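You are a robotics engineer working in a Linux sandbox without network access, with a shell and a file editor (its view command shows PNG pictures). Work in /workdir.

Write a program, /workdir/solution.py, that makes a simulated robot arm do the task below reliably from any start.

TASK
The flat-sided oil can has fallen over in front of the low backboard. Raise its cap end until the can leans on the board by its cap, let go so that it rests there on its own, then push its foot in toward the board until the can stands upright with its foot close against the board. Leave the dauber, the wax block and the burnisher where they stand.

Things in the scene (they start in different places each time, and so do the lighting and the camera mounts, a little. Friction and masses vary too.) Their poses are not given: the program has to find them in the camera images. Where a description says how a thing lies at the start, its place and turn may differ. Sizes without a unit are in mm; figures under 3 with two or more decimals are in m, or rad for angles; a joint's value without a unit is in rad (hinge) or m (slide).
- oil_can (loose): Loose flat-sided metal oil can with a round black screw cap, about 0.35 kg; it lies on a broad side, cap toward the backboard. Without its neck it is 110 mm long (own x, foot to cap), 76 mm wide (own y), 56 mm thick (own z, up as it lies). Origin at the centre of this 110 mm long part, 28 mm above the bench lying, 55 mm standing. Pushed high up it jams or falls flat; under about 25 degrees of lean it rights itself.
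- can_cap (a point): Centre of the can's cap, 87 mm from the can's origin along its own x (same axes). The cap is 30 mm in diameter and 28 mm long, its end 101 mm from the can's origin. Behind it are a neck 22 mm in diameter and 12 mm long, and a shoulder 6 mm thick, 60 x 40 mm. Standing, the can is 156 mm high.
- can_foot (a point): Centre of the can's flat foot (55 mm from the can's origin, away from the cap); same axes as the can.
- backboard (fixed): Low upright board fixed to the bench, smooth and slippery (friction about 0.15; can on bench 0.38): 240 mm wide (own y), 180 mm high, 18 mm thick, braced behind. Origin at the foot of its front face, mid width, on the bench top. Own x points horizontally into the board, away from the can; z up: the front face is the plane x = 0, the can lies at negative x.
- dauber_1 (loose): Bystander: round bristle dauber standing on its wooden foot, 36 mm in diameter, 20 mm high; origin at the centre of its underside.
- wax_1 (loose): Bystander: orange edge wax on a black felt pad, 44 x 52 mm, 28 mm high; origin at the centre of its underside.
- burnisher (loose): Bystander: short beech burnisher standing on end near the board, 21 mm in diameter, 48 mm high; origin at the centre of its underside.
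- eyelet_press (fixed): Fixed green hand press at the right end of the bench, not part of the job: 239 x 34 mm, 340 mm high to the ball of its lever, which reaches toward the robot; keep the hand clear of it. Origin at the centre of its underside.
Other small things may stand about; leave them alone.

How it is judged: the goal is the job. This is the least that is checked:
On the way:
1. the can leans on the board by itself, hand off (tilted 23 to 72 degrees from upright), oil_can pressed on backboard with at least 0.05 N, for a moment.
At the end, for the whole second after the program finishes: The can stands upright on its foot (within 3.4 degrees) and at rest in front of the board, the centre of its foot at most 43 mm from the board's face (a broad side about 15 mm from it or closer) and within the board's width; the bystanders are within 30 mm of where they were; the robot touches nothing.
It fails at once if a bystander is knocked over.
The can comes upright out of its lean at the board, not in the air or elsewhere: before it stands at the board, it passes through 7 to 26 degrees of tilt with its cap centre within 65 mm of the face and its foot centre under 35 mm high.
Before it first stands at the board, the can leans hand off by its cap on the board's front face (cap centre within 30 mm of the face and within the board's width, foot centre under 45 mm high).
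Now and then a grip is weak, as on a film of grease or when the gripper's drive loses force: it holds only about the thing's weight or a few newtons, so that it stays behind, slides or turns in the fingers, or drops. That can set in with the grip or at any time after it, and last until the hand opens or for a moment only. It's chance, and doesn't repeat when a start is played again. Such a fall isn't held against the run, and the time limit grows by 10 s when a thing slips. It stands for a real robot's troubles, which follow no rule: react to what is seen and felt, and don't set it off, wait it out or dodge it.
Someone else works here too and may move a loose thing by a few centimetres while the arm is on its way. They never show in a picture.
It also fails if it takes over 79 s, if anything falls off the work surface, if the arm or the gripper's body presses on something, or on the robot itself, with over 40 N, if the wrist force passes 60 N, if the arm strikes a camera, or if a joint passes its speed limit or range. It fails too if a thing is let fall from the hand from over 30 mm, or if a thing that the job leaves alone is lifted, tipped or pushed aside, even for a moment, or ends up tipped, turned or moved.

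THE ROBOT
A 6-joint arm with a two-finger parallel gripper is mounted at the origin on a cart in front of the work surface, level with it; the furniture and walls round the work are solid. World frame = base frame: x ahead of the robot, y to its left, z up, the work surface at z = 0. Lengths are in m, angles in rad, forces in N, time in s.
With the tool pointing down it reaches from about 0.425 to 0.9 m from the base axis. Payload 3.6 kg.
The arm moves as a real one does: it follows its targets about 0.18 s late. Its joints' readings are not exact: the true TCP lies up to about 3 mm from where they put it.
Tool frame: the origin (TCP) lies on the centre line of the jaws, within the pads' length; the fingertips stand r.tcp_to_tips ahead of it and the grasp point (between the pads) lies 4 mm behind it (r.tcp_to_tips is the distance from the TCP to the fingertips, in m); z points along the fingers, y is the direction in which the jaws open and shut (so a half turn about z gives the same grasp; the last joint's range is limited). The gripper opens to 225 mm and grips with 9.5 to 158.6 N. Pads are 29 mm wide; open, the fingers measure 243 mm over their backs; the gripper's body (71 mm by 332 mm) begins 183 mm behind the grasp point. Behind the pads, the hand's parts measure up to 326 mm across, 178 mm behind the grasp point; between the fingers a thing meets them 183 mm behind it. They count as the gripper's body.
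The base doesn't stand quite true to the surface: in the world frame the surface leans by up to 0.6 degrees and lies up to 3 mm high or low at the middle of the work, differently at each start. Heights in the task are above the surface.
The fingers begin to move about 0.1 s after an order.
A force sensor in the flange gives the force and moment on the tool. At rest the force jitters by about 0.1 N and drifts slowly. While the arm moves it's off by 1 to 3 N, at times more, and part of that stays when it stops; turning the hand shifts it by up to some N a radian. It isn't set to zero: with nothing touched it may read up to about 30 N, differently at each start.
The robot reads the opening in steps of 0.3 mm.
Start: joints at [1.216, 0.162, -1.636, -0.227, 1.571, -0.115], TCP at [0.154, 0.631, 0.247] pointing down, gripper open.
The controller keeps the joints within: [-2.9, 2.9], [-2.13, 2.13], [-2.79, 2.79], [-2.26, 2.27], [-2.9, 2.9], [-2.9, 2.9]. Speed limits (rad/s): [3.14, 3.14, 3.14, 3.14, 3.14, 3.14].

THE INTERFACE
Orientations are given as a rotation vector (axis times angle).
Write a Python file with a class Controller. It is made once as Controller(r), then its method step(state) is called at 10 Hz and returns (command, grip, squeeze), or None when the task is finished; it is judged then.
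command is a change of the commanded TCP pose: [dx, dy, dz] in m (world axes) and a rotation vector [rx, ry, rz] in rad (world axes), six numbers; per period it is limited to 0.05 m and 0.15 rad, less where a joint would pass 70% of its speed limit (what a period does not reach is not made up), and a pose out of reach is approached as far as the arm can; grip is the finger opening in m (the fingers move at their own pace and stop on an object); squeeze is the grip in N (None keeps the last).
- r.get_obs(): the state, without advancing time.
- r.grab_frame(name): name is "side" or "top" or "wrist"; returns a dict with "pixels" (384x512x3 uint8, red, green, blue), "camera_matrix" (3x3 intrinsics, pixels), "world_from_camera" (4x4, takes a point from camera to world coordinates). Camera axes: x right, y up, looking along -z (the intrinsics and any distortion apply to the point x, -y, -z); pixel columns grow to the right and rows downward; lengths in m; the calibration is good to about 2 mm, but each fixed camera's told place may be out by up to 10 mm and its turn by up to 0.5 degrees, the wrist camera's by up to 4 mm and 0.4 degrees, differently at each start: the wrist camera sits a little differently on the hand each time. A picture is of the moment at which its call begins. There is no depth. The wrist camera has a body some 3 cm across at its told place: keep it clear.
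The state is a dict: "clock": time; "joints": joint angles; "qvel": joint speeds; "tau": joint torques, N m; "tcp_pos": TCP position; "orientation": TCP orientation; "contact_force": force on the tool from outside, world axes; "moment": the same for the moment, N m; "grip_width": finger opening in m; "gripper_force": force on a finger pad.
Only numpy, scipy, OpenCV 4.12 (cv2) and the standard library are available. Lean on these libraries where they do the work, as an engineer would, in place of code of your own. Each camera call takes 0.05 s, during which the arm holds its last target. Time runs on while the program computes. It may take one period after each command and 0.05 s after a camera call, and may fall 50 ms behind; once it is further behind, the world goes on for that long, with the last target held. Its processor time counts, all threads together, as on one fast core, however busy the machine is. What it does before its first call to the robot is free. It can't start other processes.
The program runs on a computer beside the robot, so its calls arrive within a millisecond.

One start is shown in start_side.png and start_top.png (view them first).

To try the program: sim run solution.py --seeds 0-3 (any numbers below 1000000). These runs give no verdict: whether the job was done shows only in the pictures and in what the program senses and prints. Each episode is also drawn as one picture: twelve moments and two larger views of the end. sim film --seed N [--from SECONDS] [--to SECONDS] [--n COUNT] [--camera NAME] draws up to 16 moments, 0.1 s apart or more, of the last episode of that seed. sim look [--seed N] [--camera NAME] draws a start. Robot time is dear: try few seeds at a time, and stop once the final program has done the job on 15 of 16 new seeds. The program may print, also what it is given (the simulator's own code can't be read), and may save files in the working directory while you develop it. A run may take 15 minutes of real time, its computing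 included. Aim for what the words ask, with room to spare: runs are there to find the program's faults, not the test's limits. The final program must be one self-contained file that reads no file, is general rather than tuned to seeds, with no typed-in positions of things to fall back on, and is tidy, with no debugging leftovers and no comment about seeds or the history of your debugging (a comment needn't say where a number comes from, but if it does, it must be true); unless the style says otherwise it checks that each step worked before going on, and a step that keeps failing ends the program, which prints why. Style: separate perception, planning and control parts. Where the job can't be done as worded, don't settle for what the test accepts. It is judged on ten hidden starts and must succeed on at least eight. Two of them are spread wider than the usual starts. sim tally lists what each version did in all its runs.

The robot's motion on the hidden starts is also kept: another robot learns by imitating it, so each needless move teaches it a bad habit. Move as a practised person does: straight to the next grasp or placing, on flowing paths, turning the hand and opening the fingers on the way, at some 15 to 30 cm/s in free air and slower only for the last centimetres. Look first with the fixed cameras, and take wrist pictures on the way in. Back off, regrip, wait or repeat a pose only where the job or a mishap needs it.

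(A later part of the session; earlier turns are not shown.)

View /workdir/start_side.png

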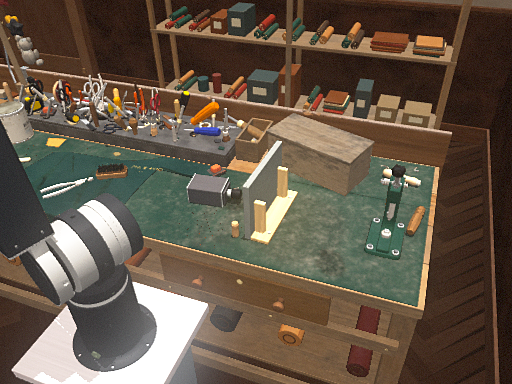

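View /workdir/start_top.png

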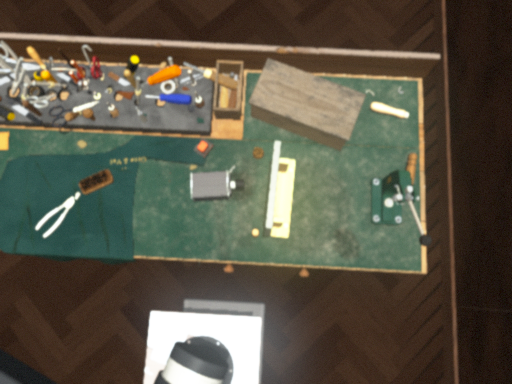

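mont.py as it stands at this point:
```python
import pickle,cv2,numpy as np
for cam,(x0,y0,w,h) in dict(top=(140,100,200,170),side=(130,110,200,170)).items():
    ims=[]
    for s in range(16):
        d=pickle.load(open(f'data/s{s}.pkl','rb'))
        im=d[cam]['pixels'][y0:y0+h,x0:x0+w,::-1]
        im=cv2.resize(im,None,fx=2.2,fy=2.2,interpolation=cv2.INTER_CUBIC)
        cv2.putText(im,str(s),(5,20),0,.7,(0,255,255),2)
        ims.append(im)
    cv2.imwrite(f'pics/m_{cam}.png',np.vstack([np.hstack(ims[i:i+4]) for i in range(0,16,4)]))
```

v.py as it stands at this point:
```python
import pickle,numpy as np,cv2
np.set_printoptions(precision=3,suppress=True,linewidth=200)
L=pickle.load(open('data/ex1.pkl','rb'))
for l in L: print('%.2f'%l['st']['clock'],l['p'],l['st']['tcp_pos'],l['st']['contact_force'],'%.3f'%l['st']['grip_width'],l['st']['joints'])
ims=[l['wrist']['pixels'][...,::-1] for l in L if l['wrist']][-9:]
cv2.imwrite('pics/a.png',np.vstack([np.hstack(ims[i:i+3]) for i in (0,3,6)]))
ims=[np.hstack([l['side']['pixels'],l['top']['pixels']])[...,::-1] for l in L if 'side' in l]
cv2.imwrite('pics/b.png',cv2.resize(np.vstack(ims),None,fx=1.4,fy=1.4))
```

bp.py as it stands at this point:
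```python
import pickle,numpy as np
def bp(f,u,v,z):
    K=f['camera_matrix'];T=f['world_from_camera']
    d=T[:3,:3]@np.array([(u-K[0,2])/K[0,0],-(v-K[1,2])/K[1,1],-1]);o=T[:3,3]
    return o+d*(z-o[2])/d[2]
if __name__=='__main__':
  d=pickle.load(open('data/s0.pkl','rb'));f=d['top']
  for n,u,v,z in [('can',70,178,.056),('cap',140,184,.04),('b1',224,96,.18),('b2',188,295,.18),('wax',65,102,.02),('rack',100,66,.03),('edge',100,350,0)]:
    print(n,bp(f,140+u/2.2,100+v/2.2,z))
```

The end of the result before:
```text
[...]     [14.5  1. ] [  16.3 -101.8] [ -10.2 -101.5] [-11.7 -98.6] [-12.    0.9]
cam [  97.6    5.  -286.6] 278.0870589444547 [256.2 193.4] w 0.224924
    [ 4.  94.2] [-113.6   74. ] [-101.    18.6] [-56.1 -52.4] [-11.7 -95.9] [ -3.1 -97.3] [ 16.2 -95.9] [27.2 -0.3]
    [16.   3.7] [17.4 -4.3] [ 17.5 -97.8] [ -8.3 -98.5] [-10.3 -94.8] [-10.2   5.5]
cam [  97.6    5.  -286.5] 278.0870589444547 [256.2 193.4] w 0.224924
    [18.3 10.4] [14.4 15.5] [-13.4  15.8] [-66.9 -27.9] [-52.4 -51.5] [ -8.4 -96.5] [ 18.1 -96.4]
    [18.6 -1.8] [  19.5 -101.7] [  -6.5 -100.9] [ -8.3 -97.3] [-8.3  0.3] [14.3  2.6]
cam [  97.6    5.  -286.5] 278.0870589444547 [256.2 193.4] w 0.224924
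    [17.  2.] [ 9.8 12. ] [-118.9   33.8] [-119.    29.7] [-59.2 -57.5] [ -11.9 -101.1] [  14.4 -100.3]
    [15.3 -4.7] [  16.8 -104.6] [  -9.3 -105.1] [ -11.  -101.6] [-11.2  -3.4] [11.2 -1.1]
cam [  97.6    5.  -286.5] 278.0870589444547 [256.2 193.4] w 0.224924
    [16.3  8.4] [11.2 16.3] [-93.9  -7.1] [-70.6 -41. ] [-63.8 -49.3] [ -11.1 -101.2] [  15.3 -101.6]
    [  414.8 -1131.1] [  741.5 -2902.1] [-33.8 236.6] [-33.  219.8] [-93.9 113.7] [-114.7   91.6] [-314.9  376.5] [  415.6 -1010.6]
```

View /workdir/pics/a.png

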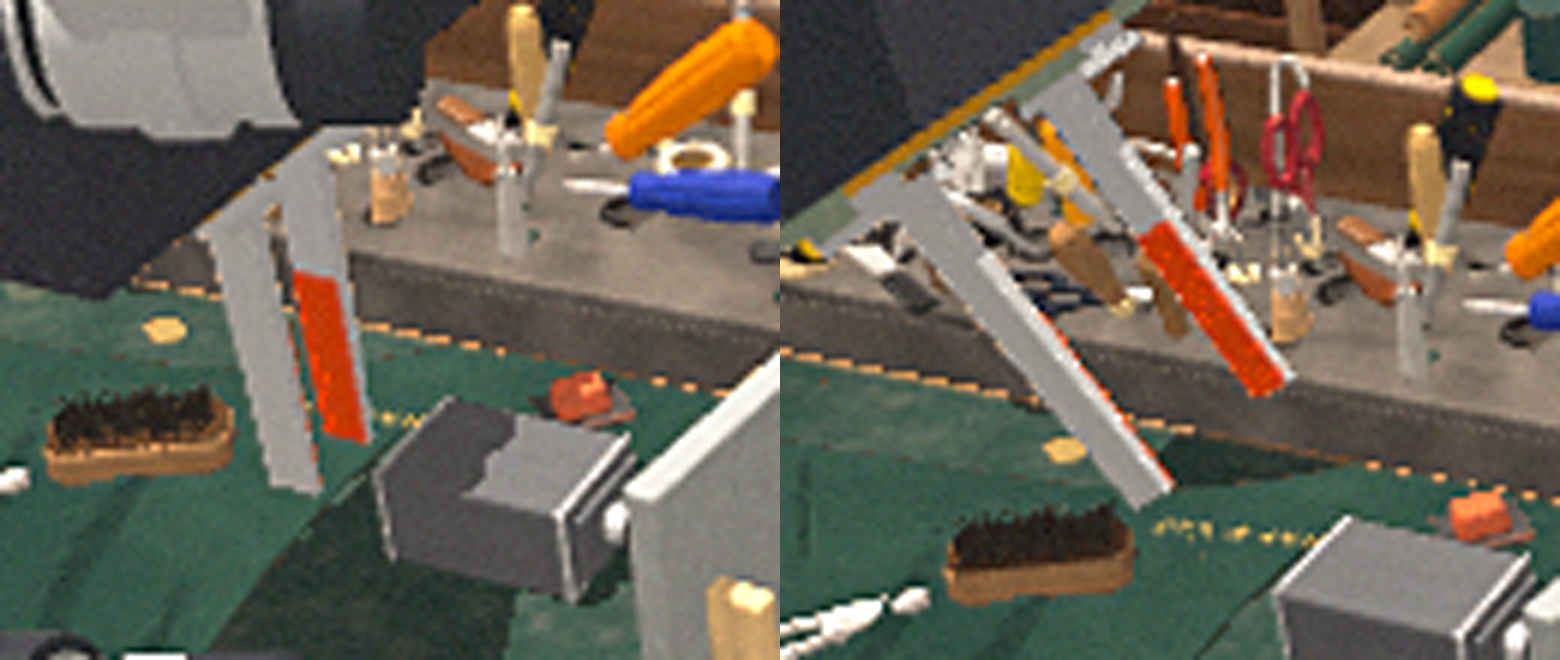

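```bash
cd /workdir; cat > p0_head.py <<'E'
"""Lean the fallen oil can on the backboard, let go, and push its foot in until it stands.

Parts: geometry, perception (pictures to poses), planning (poses to hand paths) and
control (following the paths, feeling for contact and checking each step).

A pose is [x, y, z, yaw, lift]: its own x axis has the heading `yaw` and is raised by `lift`.
  can:   origin at the middle of the foot's lower edge, so z is the bench's height whenever
         the can rests; lift is 0 lying and 90 degrees standing.
  board: origin at the foot of the front face, x into the board.
  hand:  origin at the TCP, x toward the board, z up the fingers; lift 0 points straight down.
"""
from collections import namedtuple

import cv2
import numpy as np
from scipy import fft
from scipy.spatial.transform import Rotation

cv2.setNumThreads(1)
DEG = np.pi / 180

# ------------------------------------------------------------------------------- geometry

CAN_LENGTH, CAN_WIDTH, CAN_THICK = 0.110, 0.076, 0.056
NECK_SPAN, NECK_RADIUS = (0.116, 0.128), 0.011
CAP_SPAN, CAP_RADIUS = (0.128, 0.156), 0.015
BOARD_THICK, BOARD_WIDTH, BOARD_HEIGHT = 0.018, 0.240, 0.180
PAD_WIDTH, FINGER_THICK, TCP_TO_TIPS = 0.029, 0.009, 0.008
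TOOL_IN_HAND = np.diag([-1.0, 1.0, -1.0])


def wrap(angle):
    return (angle + np.pi) % (2 * np.pi) - np.pi


def axes(pose):
    cy, sy, cl, sl = np.cos(pose[3]), np.sin(pose[3]), np.cos(pose[4]), np.sin(pose[4])
    return np.array([[cy * cl, -sy, -cy * sl], [sy * cl, cy, -sy * sl], [sl, 0.0, cl]])


def to_world(pose, points):
    return np.asarray(points) @ axes(pose).T + pose[:3]


def to_local(pose, points):
    return (np.asarray(points) - pose[:3]) @ axes(pose)


def level(pose):
    return np.r_[pose[:4], 0.0]


def compose(pose, relative):
    """World pose of `relative`, given in the axes of `pose` (one of the two turns is small)."""
    return np.r_[to_world(pose, relative[:3]), pose[3:] + relative[3:]]


def relative(pose, other):
    return np.r_[to_local(pose, other[:3]), wrap(other[3:] - pose[3:])]


def nudged(pose, change):
    """Pose changed by [along, across, up, yaw, lift], the shifts taken level in its heading."""
    return np.r_[to_world(level(pose), change[:3]), pose[3:] + change[3:]]


def hand_pose(state):
    rotation = Rotation.from_rotvec(state["orientation"]).as_matrix() @ TOOL_IN_HAND
    yaw = np.arctan2(-rotation[0, 1], rotation[1, 1])
    return np.r_[state["tcp_pos"], yaw, np.arctan2(rotation[2, 0], rotation[2, 2])]


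def cap_reach(lift):
    """How far the cap stands out, horizontally, beyond the foot's lower edge."""
    return CAP_SPAN[1] * np.cos(lift) - (CAN_THICK / 2 - CAP_RADIUS) * np.sin(lift)


def cap_gap(can, board):
    """Distance from the cap's lower rim to the board's face."""
    rim = to_world(can, [CAP_SPAN[1], 0.0, CAN_THICK / 2 - CAP_RADIUS])
    return -to_local(board, rim)[0]


E
cat > p1_perc.py <<'E'
# ----------------------------------------------------------------------------- perception

# How an outline shows in a picture: a thin bright line, any change of colour, or the border
# of a dark, a bright or an orange part.
RIM, EDGE, DARK, BRIGHT, ORANGE = range(5)

Box = namedtuple("Box", "pose low high")
Fit = namedtuple("Fit", "pose support")
Bystander = namedtuple("Bystander", "place radius height")


class View:
    """One picture, as log brightness and greenness, with the camera that took it."""

    def __init__(self, frame):
        self.rgb = cv2.GaussianBlur(frame["pixels"].astype(np.float32), (0, 0), 0.6)
        red, green, blue = cv2.split(self.rgb)
        total = red + green + blue + 30
        self.cues = cv2.merge([np.log(total), (green - red) / total])
        self.matrix = np.array(frame["camera_matrix"])
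        self.rotation = np.array(frame["world_from_camera"])[:3, :3] * [1, -1, -1]
        self.eye = np.array(frame["world_from_camera"])[:3, 3]
        self.screens = []

    def project(self, points):
        image = (points - self.eye) @ self.rotation @ self.matrix.T
        return image[..., :2] / np.maximum(image[..., 2:], 1e-3)

    def sees(self, points, screens=()):
        """Which points lie in the picture with none of the screening boxes before them."""
        pixels = self.project(points)
        seen = np.all((pixels > 4) & (pixels < np.array(self.rgb.shape[1::-1]) - 5), axis=1)
        for box in [*self.screens, *screens]:
            eye = to_local(box.pose, self.eye)
            rays = to_local(box.pose, points) - eye + 1e-12
            a, b = (box.low - eye) / rays, (box.high - eye) / rays
            enter, leave = np.minimum(a, b).max(axis=1), np.maximum(a, b).min(axis=1)
            seen &= (enter > np.minimum(leave, 1.0)) | (leave < 0)
        return seen

    def sample(self, image, points):
        pixels = self.project(points).astype(np.float32)
        return cv2.remap(image, pixels, None, cv2.INTER_LINEAR, borderMode=cv2.BORDER_REPLICATE)


# Outline models. An outline has one row per sample: point, tangent, outward direction, kind.

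def line(start, end, outward, kind, count):
    start, end = np.array(start, float), np.array(end, float)
    points = start + np.outer((np.arange(count) + 0.5) / count, end - start)
    rest = np.r_[(end - start) / np.linalg.norm(end - start), outward, kind]
    return np.c_[points, np.tile(rest, (count, 1))]


def loop(corners, kind, counts):
    corners = np.array(corners, float)
    ends = np.roll(corners, -1, axis=0)
    return np.vstack([line(a, b, (a + b) / 2 - corners.mean(axis=0), kind, n)
                      for a, b, n in zip(corners, ends, counts) if n])


class CanModel:
    SEAM = 0.0015     # the bright seams' centre lines lie this far inside the body's corners

    def __init__(self):
        y, s = CAN_WIDTH / 2, self.SEAM
        section = [(-y, s), (y, s), (y, CAN_THICK - s), (-y, CAN_THICK - s)]
        rims = [loop([(x, *c) for c in section], RIM, (12, 7, 12, 7)) for x in (s, CAN_LENGTH - s)]
        self.rims = np.vstack(rims)
        self.sides = [line((0.006, b * (y - 0.001), z), (CAN_LENGTH - 0.006, b * (y - 0.001), z),
                           (0, b, 0), EDGE, 10) for b in (-1, 1) for z in (0.001, CAN_THICK - 0.001)]

    def outline(self, eye):
        parts = [self.rims, *self.sides]
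        toward = np.array([0.0, eye[1], eye[2] - CAN_THICK / 2])
        toward /= np.linalg.norm(toward)
        aside = np.cross([1.0, 0.0, 0.0], toward)
        for span, radius, kind, count in ((NECK_SPAN, NECK_RADIUS, BRIGHT, 2),
                                          (CAP_SPAN, CAP_RADIUS, DARK, 5)):
            near, far = (np.array([x, 0.0, CAN_THICK / 2]) for x in span)
            parts += [line(near + radius * out, far + radius * out, out, kind, count)
                      for out in (aside, -aside)]
        arc = toward if eye[0] < CAP_SPAN[1] else -toward
        for angle in (-0.7, -0.35, 0.0, 0.35, 0.7):
            point = far + CAP_RADIUS * (np.cos(angle) * arc + np.sin(angle) * aside)
            tangent = np.cos(angle) * aside - np.sin(angle) * arc
            parts.append(np.r_[point, tangent, 1.0, 0.0, 0.0, DARK])
        return np.vstack(parts)

    @staticmethod
    def screens(pose):
        return [Box(pose, np.array([0.003, 0.003 - CAN_WIDTH / 2, 0.003]),
                    np.array([CAN_LENGTH, CAN_WIDTH / 2, CAN_THICK]) - 0.003)]

    @staticmethod
    def bulk(pose):
        return Box(pose, np.array([-0.004, -0.004 - CAN_WIDTH / 2, -0.004]),
                   np.array([CAP_SPAN[1], CAN_WIDTH / 2, CAN_THICK]) + 0.004)


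class FlatModel:
    """An outline that is the same from every side and does not hide itself."""

    def __init__(self, samples):
        self.samples = samples

    def outline(self, eye):
        return self.samples

    @staticmethod
    def screens(pose):
        return []


def board_top_model():
    y, z = BOARD_WIDTH / 2, BOARD_HEIGHT
    return FlatModel(loop([(0, -y, z), (0, y, z), (BOARD_THICK, y, z), (BOARD_THICK, -y, z)],
                          BRIGHT, (24, 4, 24, 4)))


def board_face_model():
    y, z = BOARD_WIDTH / 2, BOARD_HEIGHT
    return FlatModel(loop([(0, -y, 0), (0, y, 0), (0, y, z), (0, -y, z)], EDGE, (60, 24, 0, 24)))


def pads_model(opening):
    """The front, tip and back borders of both pads' gripping faces, in the hand's axes."""
    x, low, high = 0.0135, -0.007, 0.101
    return FlatModel(np.vstack([
        loop([(x, y, low), (x, y, high), (-x, y, high), (-x, y, low)], ORANGE, (14, 0, 0, 8))
        for y in (-opening / 2, opening / 2)]))


def hand_screens(hand, opening):
    """The gripper's body and fingers as boxes, a little oversize."""
    inner, outer = opening / 2 - 0.002, opening / 2 + FINGER_THICK + 0.004
    return [Box(hand, np.array([-0.040, -0.17, 0.186]), np.array([0.040, 0.17, 0.26])),
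            Box(hand, np.array([-0.018, inner, -0.011]), np.array([0.018, outer, 0.19])),
            Box(hand, np.array([-0.018, -outer, -0.011]), np.array([0.018, -inner, 0.19]))]


# Fitting an outline to a picture.

def probe(view, model, pose, reach):
    """Edge strength across each visible outline sample, in half pixels out to `reach` pixels.

    Returns the strengths (1 is a clear edge), their offsets, and the pixels by which each
    sample moves across its edge for a unit change of the pose."""
    outline = model.outline(to_local(pose, view.eye))
    outline = outline[view.sees(to_world(pose, outline[:, :3]), model.screens(pose))]
    if len(outline) < 12:
        return None
    points, kinds, step = outline[:, :3], outline[:, 9:], 1e-4

    def pixels(at, local):
        return view.project(to_world(at, local))

    centres = pixels(pose, points)
    normals = (pixels(pose, points + step * outline[:, 3:6]) - centres)[:, ::-1] * [1, -1]
    outward = pixels(pose, points + step * outline[:, 6:9]) - centres
    normals *= np.where(np.sum(normals * outward, axis=1) < 0, -1, 1)[:, None]
    normals /= np.linalg.norm(normals, axis=1, keepdims=True) + 1e-12
    jacobian = np.stack([np.sum((pixels(nudged(pose, step * unit), points) - centres) * normals, 1)
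                         for unit in np.eye(5)], axis=1) / step

    margin = 6
    across = np.arange(-2 * reach - margin, 2 * reach + margin + 1) / 2
    grid = (centres[:, None] + across[:, None] * normals[:, None]).astype(np.float32)
    profile = cv2.remap(view.cues, grid, None, cv2.INTER_LINEAR, borderMode=cv2.BORDER_REPLICATE)

    def shifted(by):
        return profile[:, margin + by:len(across) - margin + by]

    light, green = np.moveaxis(shifted(2) - shifted(-2), 2, 0)
    ridge = shifted(0)[..., 0] - np.maximum(shifted(-margin), shifted(margin))[..., 0]
    strength = np.select(
        [kinds == RIM, kinds == EDGE, kinds == DARK, kinds == BRIGHT],
        [ridge / 0.08, np.hypot(light / 0.35, green / 0.035),
         light / 0.2 + np.maximum(green, 0) / 0.04, -light / 0.2], green / 0.06)
    return np.maximum(strength, 0), across[margin:-margin], jacobian


def pose_grid(*ranges):
    """All pose changes for (limit, count) of along, across, up, yaw and lift; None is fixed."""
    values = [np.linspace(-r[0], r[0], r[1]) if r else [0.0] for r in ranges]
    return np.stack(np.meshgrid(*values), axis=-1).reshape(-1, 5)


def fit_outline(view, model, guess, sigma, grid=None):
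    """Pose near `guess` (trusted to `sigma`) at which the outline lies on the picture's edges.

    The support is the share of the visible outline that has an edge under it."""
    pose, sigma = np.array(guess, float), np.array(sigma)
    if grid is not None:
        probed = probe(view, model, pose, 36)
        if probed is None:
            return Fit(pose, 0.0)
        strength, offsets, jacobian = probed
        votes = cv2.GaussianBlur(np.minimum(strength, 1.5), (13, 1), 2.5)
        index = np.clip(np.rint(2 * (grid @ jacobian.T - offsets[0])), 0, len(offsets) - 1)
        score = votes[np.arange(len(votes)), index.astype(int)].mean(axis=1)
        pose = nudged(pose, grid[np.argmax(score - 0.003 * np.sum((grid / sigma) ** 2, axis=1))])
    for reach in (5, 4, 3, 3):
        probed = probe(view, model, pose, reach)
        if probed is None:
            return Fit(pose, 0.0)
        strength, offsets, jacobian = probed
        rows = np.arange(len(strength))
        peak = np.argmax(strength * np.exp(-0.5 * (offsets / reach) ** 2), axis=1)
        near = np.abs(offsets - offsets[peak, None]) <= 1.5
        crest = near * np.maximum(strength - 0.6 * strength[rows, peak, None], 0) + 1e-9 * near
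        found = crest @ offsets / crest.sum(axis=1)
        trust = np.minimum(strength[rows, peak], 1.0) ** 2
        so_far = np.r_[to_local(level(guess), pose[:3]), pose[3:] - guess[3:]]
        change = np.zeros(5)
        for scale in (reach, reach / 2, 0.8, 0.8):
            weight = trust / (1 + ((found - jacobian @ change) / scale) ** 2) ** 2
            change = np.linalg.solve(jacobian.T * weight @ jacobian + np.diag(sigma ** -2.0),
                                     jacobian.T * weight @ found - so_far / sigma ** 2)
        pose = nudged(pose, change)
    on_edge = (np.abs(found - jacobian @ change) < 1.3) & (strength[rows, peak] > 0.6)
    return Fit(pose, float(on_edge.mean()))


# Finding things without a close guess.

class PlanSearch:
    """Finds a thing's place and heading by matching patches of colour in a plan view.

    A patch is (feature, height, weight, rectangles): the feature's mean over the rectangles
    (x0, x1, y0, y1 in the thing's axes), seen on the level plane at that height."""
    CELL, SIZE = 0.005, 180

    def __init__(self, patches, turn):
        self.layers = sorted({patch[:2] for patch in patches})
        self.yaws = np.arange(-np.pi, np.pi, turn)
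        steps = (np.arange(self.SIZE) - self.SIZE // 2) * self.CELL
        self.cells = np.stack(np.meshgrid(steps, steps, [0.0], indexing="ij"), axis=-1)[:, :, 0]
        kernels = np.zeros((len(self.yaws), len(self.layers), self.SIZE, self.SIZE), np.float32)
        for i, yaw in enumerate(self.yaws):
            x, y, _ = np.moveaxis(to_local(np.array([0, 0, 0, yaw, 0]), self.cells), 2, 0)
            for feature, height, weight, rectangles in patches:
                mask = sum(self.cover(x, x0, x1) * self.cover(y, y0, y1)
                           for x0, x1, y0, y1 in rectangles)
                kernels[i, self.layers.index((feature, height))] += weight * mask / mask.sum()
        self.spectra = np.conj(fft.rfft2(fft.ifftshift(kernels, axes=(2, 3))))

    def cover(self, value, low, high):
        return np.clip(np.minimum(value - low, high - value) / self.CELL + 0.5, 0, 1)

    @staticmethod
    def features(view):
        light, green = cv2.split(view.cues)
        red, _, blue = cv2.split(view.rgb)
        warmth = (red - blue) / (red + blue + 20)
        around = cv2.blur(light, (41, 41))
        return {"grey": np.exp(-(green / 0.035) ** 2 - (warmth / 0.14) ** 2),
                "light": np.clip(light - around, -0.8, 0.8),
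                "wood": np.clip(warmth / 0.12, 0, 1) * np.clip((light - around) / 0.3, 0, 1)}

    def candidates(self, view, centre, radius, count, yaw=0.0, yaw_range=np.pi):
        """The best `count` distinct poses within `radius` of `centre`."""
        features = self.features(view)
        plans = np.stack([view.sample(features[feature], self.cells + centre + [0, 0, height])
                          for feature, height in self.layers])
        allowed = np.flatnonzero(np.abs(wrap(self.yaws - yaw)) <= yaw_range)
        scores = fft.irfft2(np.einsum("alij,lij->aij", self.spectra[allowed], fft.rfft2(plans)))
        best = np.where(np.linalg.norm(self.cells, axis=2) < radius, scores.max(axis=0), -np.inf)
        poses = []
        for _ in range(count):
            i, j = np.unravel_index(np.argmax(best), best.shape)
            heading = yaw + wrap(self.yaws[allowed[np.argmax(scores[:, i, j])]] - yaw)
            poses.append(np.r_[self.cells[i, j] + centre, heading, 0.0])
            best[np.linalg.norm(self.cells - self.cells[i, j], axis=2) < 0.02] = -np.inf
        return poses


def can_search():
    y, top = CAN_WIDTH / 2, CAN_THICK
    body = [(0.0, CAN_LENGTH, -y, y)]
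    around = [(-0.016, -0.004, -y, y), (0.0, 0.15, y + 0.004, y + 0.016),
              (0.0, 0.15, -y - 0.016, -y - 0.004)]
    return PlanSearch([("grey", top, 1.0, body), ("grey", top, -1.0, around),
                       ("light", top, 0.4, [(0.0, 0.005, -y, y), (0.105, 0.110, -y, y)]),
                       ("light", 0.036, 0.3, [(*NECK_SPAN, -0.008, 0.008)]),
                       ("light", 0.036, -0.6, [(0.132, 0.154, -0.011, 0.011)])], 7.5 * DEG)


def board_search():
    y, top = BOARD_WIDTH / 2, BOARD_HEIGHT
    strip = [(0.002, BOARD_THICK - 0.002, -y, y)]
    beyond = [(-0.004, 0.022, y + 0.004, y + 0.03), (-0.004, 0.022, -y - 0.03, -y - 0.004)]
    front = [(-0.05, -0.02, -y, y)]
    return PlanSearch([("grey", top, 0.8, strip), ("grey", top, -0.4, front),
                       ("grey", top, -0.4, beyond), ("light", top, 1.0, strip),
                       ("light", top, -0.7, front), ("light", top, -0.3, beyond),
                       ("wood", 0.01, 0.8, [(0.035, 0.065, -0.1, 0.1)]),
                       ("wood", 0.01, -0.8, [(0.08, 0.11, -0.1, 0.1)])], 4 * DEG)


E
cat > t_top.py <<'E'
exec(open('p0_head.py').read()+open('p1_perc.py').read())
import pickle,time
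np.set_printoptions(precision=3,suppress=True,linewidth=200)
def draw(im,v,model,pose,k,org,col=(0,0,255)):
    o=model.outline(to_local(pose,v.eye));w=to_world(pose,o[:,:3]);w=w[v.sees(w,model.screens(pose))]
    for p in (v.project(w)-org+.5)*k-.5: cv2.circle(im,tuple(np.rint(p*4).astype(int)),5,col,-1,cv2.LINE_AA,2)
if __name__=='__main__':
  t=time.time();cs,bs=can_search(),board_search();print(time.time()-t)
  cm,bm=CanModel(),board_top_model();ims=[]
  for s in range(16):
    d=pickle.load(open(f'data/s{s}.pkl','rb'));t=time.process_time();v=View(d['top'])
    c=v.eye-v.rotation[:,2]*v.eye[2]/v.rotation[2,2]
    B=[fit_outline(v,bm,p,[.01,.01,1e-4,.1,1e-4]) for p in bs.candidates(v,c,.33,3)];t1=time.process_time()
    b=B[0].pose
    C=[fit_outline(v,cm,p,[.01,.01,1e-4,.1,1e-4]) for p in cs.candidates(v,to_world(b,[-.25,0,0]),.2,3,b[3],1.2)]
    print(s,b,np.array([f.support for f in B]),relative(b,C[0].pose),C[0].pose[:2],np.array([f.support for f in C]),'%.3f %.3f'%(t1-t,time.process_time()-t1))
    im=cv2.resize(d['top']['pixels'][100:270,130:330,::-1],None,fx=2.4,fy=2.4,interpolation=cv2.INTER_CUBIC)
    draw(im,v,bm,b,2.4,(130,100));draw(im,v,cm,C[0].pose,2.4,(130,100));ims.append(im)
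  cv2.imwrite('pics/a.png',np.vstack([np.hstack(ims[i:i+4]) for i in range(0,16,4)]))
E
python3 t_top.py
cat > kin.py <<'E'
import pickle,numpy as np
from scipy.optimize import least_squares
from scipy.spatial.transform import Rotation as R
from bp import bp
L=pickle.load(open('data/ex1.pkl','rb'))
Q=np.array([l['st']['joints'] for l in L]);P=np.array([l['st']['tcp_pos'] for l in L]);Z=np.array([R.from_rotvec(l['st']['orientation']).as_matrix()[:,2] for l in L])
def fk(x,Q,Z):
    d1,a2,a3,d4,d5,d6,r0=x
    a=Q[:,1];b=a-Q[:,2];c=b+Q[:,3]
    r=r0+a2*np.sin(a)+a3*np.sin(b)+d5*np.sin(c);z=d1+a2*np.cos(a)+a3*np.cos(b)+d5*np.cos(c)
    return np.c_[r*np.cos(Q[:,0])-d4*np.sin(Q[:,0]),r*np.sin(Q[:,0])+d4*np.cos(Q[:,0]),z]+d6*Z
s=least_squares(lambda x:(fk(x,Q,Z)-P).ravel(),[.2,.4,.4,0,.1,.4,0]);print(s.x,np.abs(s.fun).max())
d=pickle.load(open('data/s0.pkl','rb'))
import cv2
l=[l for l in L if l['wrist']]
a=cv2.resize(d['top']['pixels'][20:160,0:280,::-1],None,fx=4,fy=4,interpolation=2);b=cv2.resize(d['side']['pixels'][50:190,0:280,::-1],None,fx=4,fy=4,interpolation=2)
cv2.imwrite('pics/b.png',np.vstack([a,b]))
E
python3 kin.py
```

View /workdir/pics/a.png

View /workdir/pics/b.png

```text
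0.4823899269104004
0 [ 0.486 -0.043  0.    -1.745 -0.   ] [0.946 0.929 0.929] [-0.238  0.006 -0.     0.138  0.   ] [0.533 0.191] [0.716 0.505 0.716] 0.056 0.032
1 [ 0.548 -0.045  0.    -1.24   0.   ] [0.679 0.571 0.643] [-0.255 -0.005 -0.    -0.035 -0.   ] [0.461 0.196] [0.771 0.752 0.789] 0.050 0.029
2 [ 0.493 -0.11   0.    -1.702  0.   ] [1.    0.946 0.964] [-0.244  0.024 -0.    -0.273  0.   ] [0.548 0.128] [0.6   0.636 0.252] 0.051 0.028
3 [ 0.495 -0.18   0.    -1.429  0.   ] [0.679 0.679 0.571] [-0.26   0.011 -0.    -0.215 -0.   ] [0.469 0.08 ] [0.688 0.67  0.688] 0.048 0.026
4 [ 0.519 -0.125  0.    -1.715  0.   ] [0.964 0.786 0.446] [-0.24   0.008 -0.    -0.215  0.   ] [0.562 0.111] [0.596 0.624 0.606] 0.049 0.029
5 [ 0.445 -0.129  0.    -1.604  0.   ] [0.696 0.696 0.518] [-0.262  0.011 -0.    -0.262  0.   ] [0.464 0.132] [0.682 0.627 0.636] 0.047 0.027
6 [ 0.515 -0.248  0.    -1.543  0.   ] [0.768 0.768 0.643] [-0.232  0.008  0.    -0.098 -0.   ] [ 0.516 -0.016] [0.743 0.734 0.55 ] 0.048 0.029
7 [ 0.511 -0.082  0.    -1.623  0.   ] [0.982 0.982 0.768] [-0.256  0.004 -0.     0.189 -0.   ] [0.528 0.173] [0.725 0.734 0.743] 0.047 0.028
8 [ 0.518 -0.077  0.    -1.322  0.   ] [0.982 0.982 0.786] [-0.236  0.002 -0.    -0.083 -0.   ] [0.462 0.152] [0.706 0.771 0.697] 0.048 0.028
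9 [ 0.559 -0.16   0.    -1.33   0.   ] [0.75  0.75  0.607] [-0.237 -0.002 -0.     0.245 -0.   ] [0.501 0.07 ] [0.794 0.772 0.709] 0.044 0.026
10 [ 0.482 -0.056  0.    -1.673 -0.   ] [0.982 0.964 1.   ] [-0.249 -0.024 -0.     0.215 -0.   ] [0.483 0.194] [0.734 0.743 0.651] 0.045 0.027
11 [ 0.478 -0.133  0.    -1.734  0.   ] [1.    0.821 1.   ] [-0.258  0.022 -0.    -0.197  0.   ] [0.542 0.118] [0.642 0.633 0.606] 0.042 0.023
12 [ 0.461 -0.127  0.    -1.662  0.   ] [0.696 0.696 0.696] [-0.251  0.007 -0.    -0.236  0.   ] [0.491 0.123] [0.627 0.627 0.645] 0.040 0.027
13 [ 0.488 -0.176  0.    -1.611  0.   ] [0.679 0.554 0.679] [-0.26   0.03  -0.    -0.303  0.   ] [0.529 0.082] [0.645 0.636 0.627] 0.047 0.027
14 [ 0.53  -0.155  0.    -1.273  0.   ] [0.661 0.5   0.589] [-0.241 -0.006 -0.     0.132 -0.   ] [0.454 0.074] [0.909 0.901 0.891] 0.047 0.027
15 [ 0.451 -0.011  0.    -1.726 -0.   ] [1.    1.    0.786] [-0.248 -0.005 -0.    -0.106  0.   ] [0.484 0.235] [0.627 0.655 0.6  ] 0.053 0.030
[ 2.79900000e-01  4.29400000e-01  3.44540000e-01  7.47900000e-02
  2.40900000e-01  3.79780000e-01 -3.51460527e-11] 9.619408047889522e-11
```

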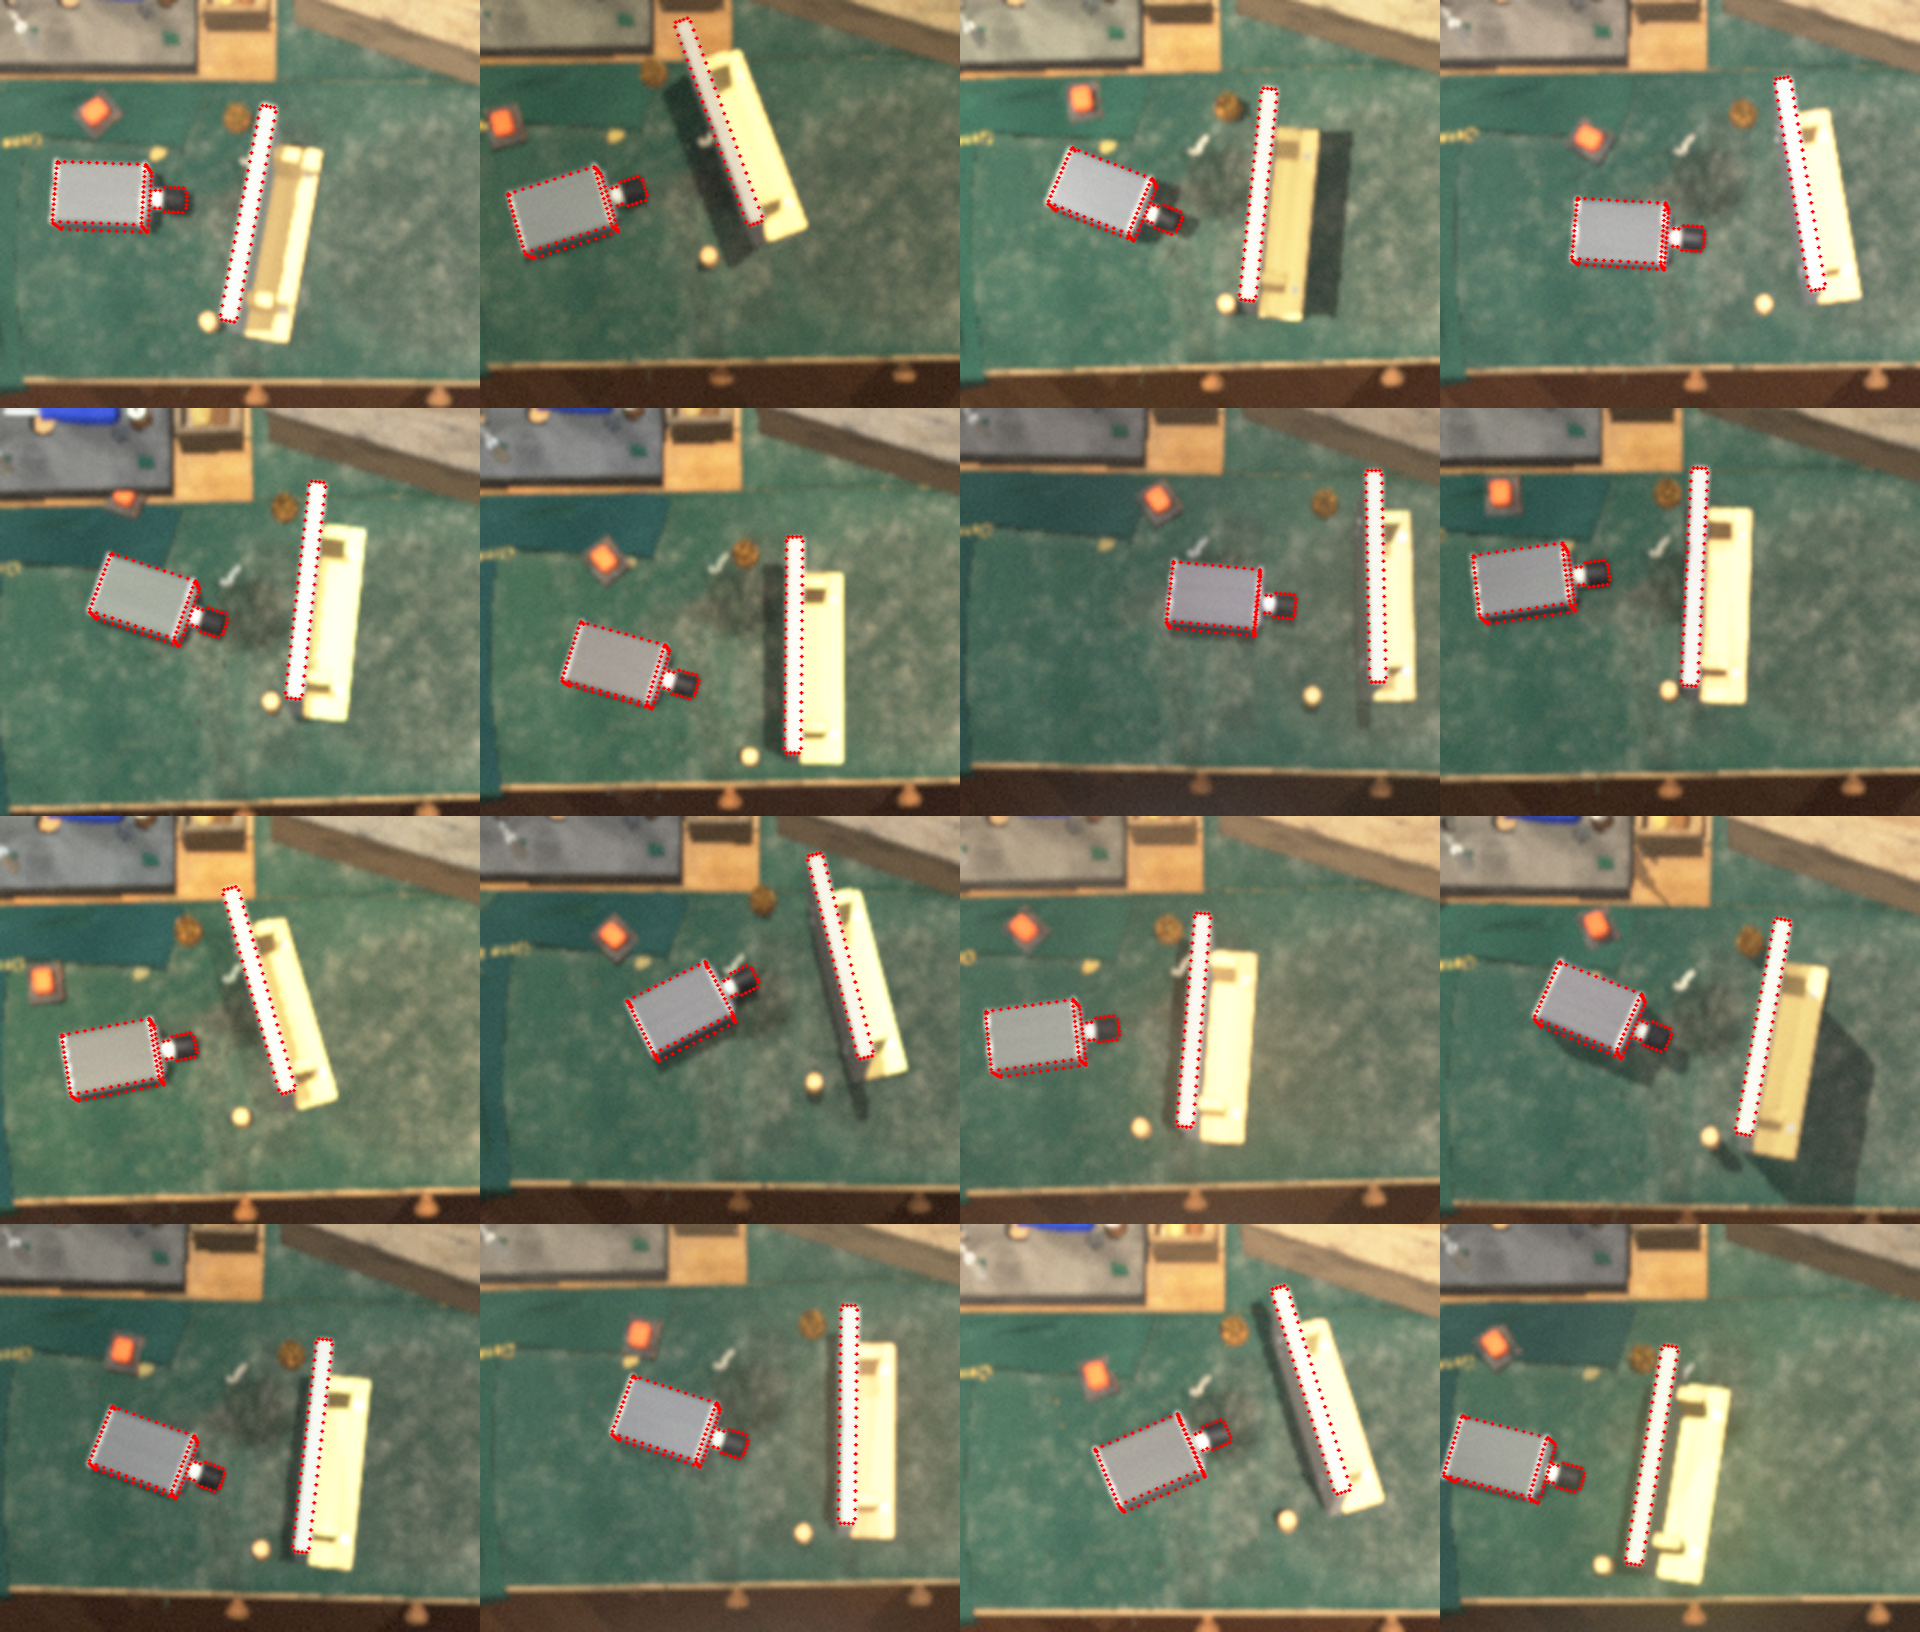

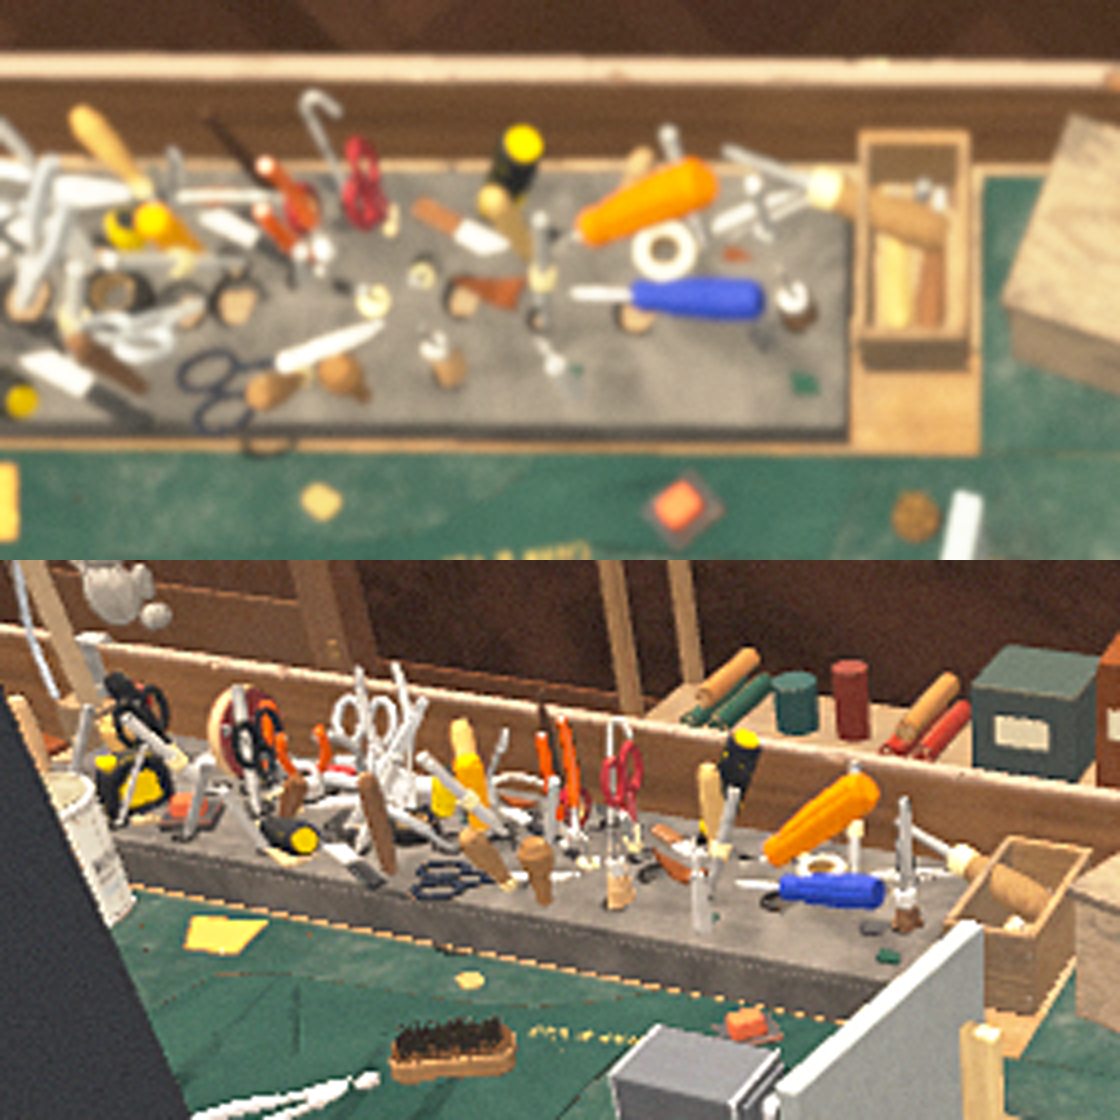

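```bash
cd /workdir; cat > t_wr.py <<'E'
from t_top import *
cm=CanModel();cs=can_search();bf=board_face_model()
L=[l for l in pickle.load(open('data/ex1.pkl','rb')) if l['wrist']]
G=pose_grid((.008,9),(.008,9),None,None,None)
def mount(v,st):
    h=hand_pose(st)
    f=fit_outline(v,pads_model(st['grip_width']),h,[.004,.004,.003,1e-4,1e-4],G)
    return f,to_local(h,f.pose[:3])*1000
for s in range(16):
    d=pickle.load(open(f'data/s{s}.pkl','rb'));v=View(d['wrist']);f,o=mount(v,d['st']);print(s,o,f.support)
ims=[]
can=np.array([.533,.191,0,-1.745+.138,0]);board=np.array([.486,-.043,0,-1.745,0])
for l in L:
    v=View(l['wrist']);st=l['st'];f,o=mount(v,st);h=hand_pose(st)
    im=cv2.resize(l['wrist']['pixels'][150:320,160:350,::-1],None,fx=3,fy=3,interpolation=cv2.INTER_CUBIC)
    draw(im,v,pads_model(st['grip_width']),f.pose,3,(160,150),(255,0,0))
    v.eye=v.eye-(f.pose[:3]-h[:3]);v.screens=hand_screens(h,st['grip_width'])
    t=time.process_time()
    c=fit_outline(v,cm,can,[.02,.02,.004,.1,1e-4],pose_grid((.021,15),(.021,15),None,(.08,5),None));t=time.process_time()-t
    c2=fit_outline(v,cm,c.pose,[.02,.02,.02,.1,.2])
    p=cs.candidates(v,can[:3],.08,1,can[3],.8)[0]
    print('%.1f'%st['clock'],o,'%.2f'%f.support,c.pose*1000,'%.2f'%c.support,c2.pose[[2,4]]*1000,p[[0,1,3]],'%.3f'%t)
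    draw(im,v,cm,c.pose,3,(160,150))
    v.screens.append(cm.bulk(c.pose))
    b=fit_outline(v,bf,board,[.02,.02,.003,.02,1e-4],pose_grid((.024,17),(.024,17),None,None,None))
    if b.support>0:print('   board',b);draw(im,v,bf,b.pose,3,(160,150),(0,255,255))
    ims.append(im)
ims=ims[-9:]
cv2.imwrite('pics/a.png',np.vstack([np.hstack(ims[i:i+3]) for i in range(0,9,3)]))
E
python3 t_wr.py
```

View /workdir/pics/a.png

```text
0 [2.165 1.71  0.907] 1.0
1 [ 1.658 -1.589  0.849] 1.0
2 [ 2.623  1.557 -0.367] 0.9772727272727273
3 [-0.198  0.814  2.104] 1.0
4 [-0.917  1.49  -2.122] 1.0
5 [-2.897  2.036 -1.278] 0.9772727272727273
6 [0.398 2.195 2.697] 1.0
7 [0.2   0.666 1.866] 1.0
8 [1.059 0.045 0.896] 0.9772727272727273
9 [-0.55   2.979  0.9  ] 1.0
10 [ 2.483 -1.72  -1.744] 0.9772727272727273
11 [ 3.233  3.439 -1.668] 0.9772727272727273
12 [-1.172  0.357  2.391] 1.0
13 [-0.524  3.441  1.849] 1.0
14 [1.753 1.459 0.924] 1.0
15 [ 0.231 -2.813  2.632] 1.0
0.2 [2.138 1.71  0.99 ] 0.98 [  533.   191.     0. -1607.     0.] 0.00 [0. 0.] [ 0.538  0.146 -1.571] 0.001
0.6 [2.181 1.631 0.04 ] 1.00 [  533.   191.     0. -1607.     0.] 0.00 [0. 0.] [ 0.558  0.266 -0.916] 0.001
0.9 [ 2.523  1.624 -0.383] 0.95 [  533.   191.     0. -1607.     0.] 0.00 [0. 0.] [ 0.558  0.266 -1.833] 0.001
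1.2 [ 2.016  1.408 -0.482] 0.98 [  533.   191.     0. -1607.     0.] 0.00 [0. 0.] [ 0.583  0.251 -0.916] 0.001
1.6 [ 2.125  1.186 -0.674] 0.89 [  533.   191.     0. -1607.     0.] 0.00 [0. 0.] [ 0.498  0.251 -2.225] 0.001
1.9 [ 1.41   1.27  -0.422] 1.00 [  533.   191.     0. -1607.     0.] 0.00 [0. 0.] [ 0.483  0.246 -1.047] 0.001
2.3 [1.732 1.199 0.679] 0.98 [  526.142   185.885     0.09  -1652.495    -0.   ] 0.68 [  0.519 -59.675] [ 0.583  0.211 -1.571] 0.005
2.6 [1.573 1.527 1.958] 0.98 [  525.787   185.832     0.242 -1637.688     0.   ] 0.67 [10.104 83.586] [ 0.518  0.191 -1.571] 0.006
3.0 [1.846 1.344 0.88 ] 1.00 [  524.001   188.075     0.087 -1597.283    -0.   ] 0.86 [  0.458 -32.168] [ 0.523  0.186 -1.571] 0.007
3.5 [1.593 1.536 0.731] 1.00 [  522.226   187.414    -1.285 -1588.056    -0.   ] 0.77 [-3.004 10.247] [ 0.523  0.186 -1.571] 0.006
3.8 [1.633 1.413 1.142] 1.00 [  523.037   187.642    -1.711 -1593.111    -0.   ] 0.76 [   7.487 -106.91 ] [ 0.523  0.186 -1.571] 0.006
4.2 [1.8   1.455 1.223] 0.98 [  523.51    188.037    -0.747 -1596.9      -0.   ] 0.75 [  10.123 -128.568] [ 0.523  0.186 -1.571] 0.006
4.9 [1.79  1.442 0.383] 1.00 [  523.908   187.903     0.071 -1599.028    -0.   ] 0.65 [  12.95  -147.724] [ 0.523  0.186 -1.571] 0.006
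7.5 [ 5.119  1.156 -1.433] 0.93 [  533.   191.     0. -1607.     0.] 0.00 [0. 0.] [ 0.538  0.266 -2.094] 0.001
9.7 [ 1.643  1.485 -0.58 ] 1.00 [  524.286   189.13      5.42  -1595.993    -0.001] 0.75 [ 10.583 -24.673] [ 0.523  0.241 -1.571] 0.007
   board Fit(pose=array([ 0.503, -0.059,  0.001, -1.729,  0.   ]), support=0.5882352941176471)
```

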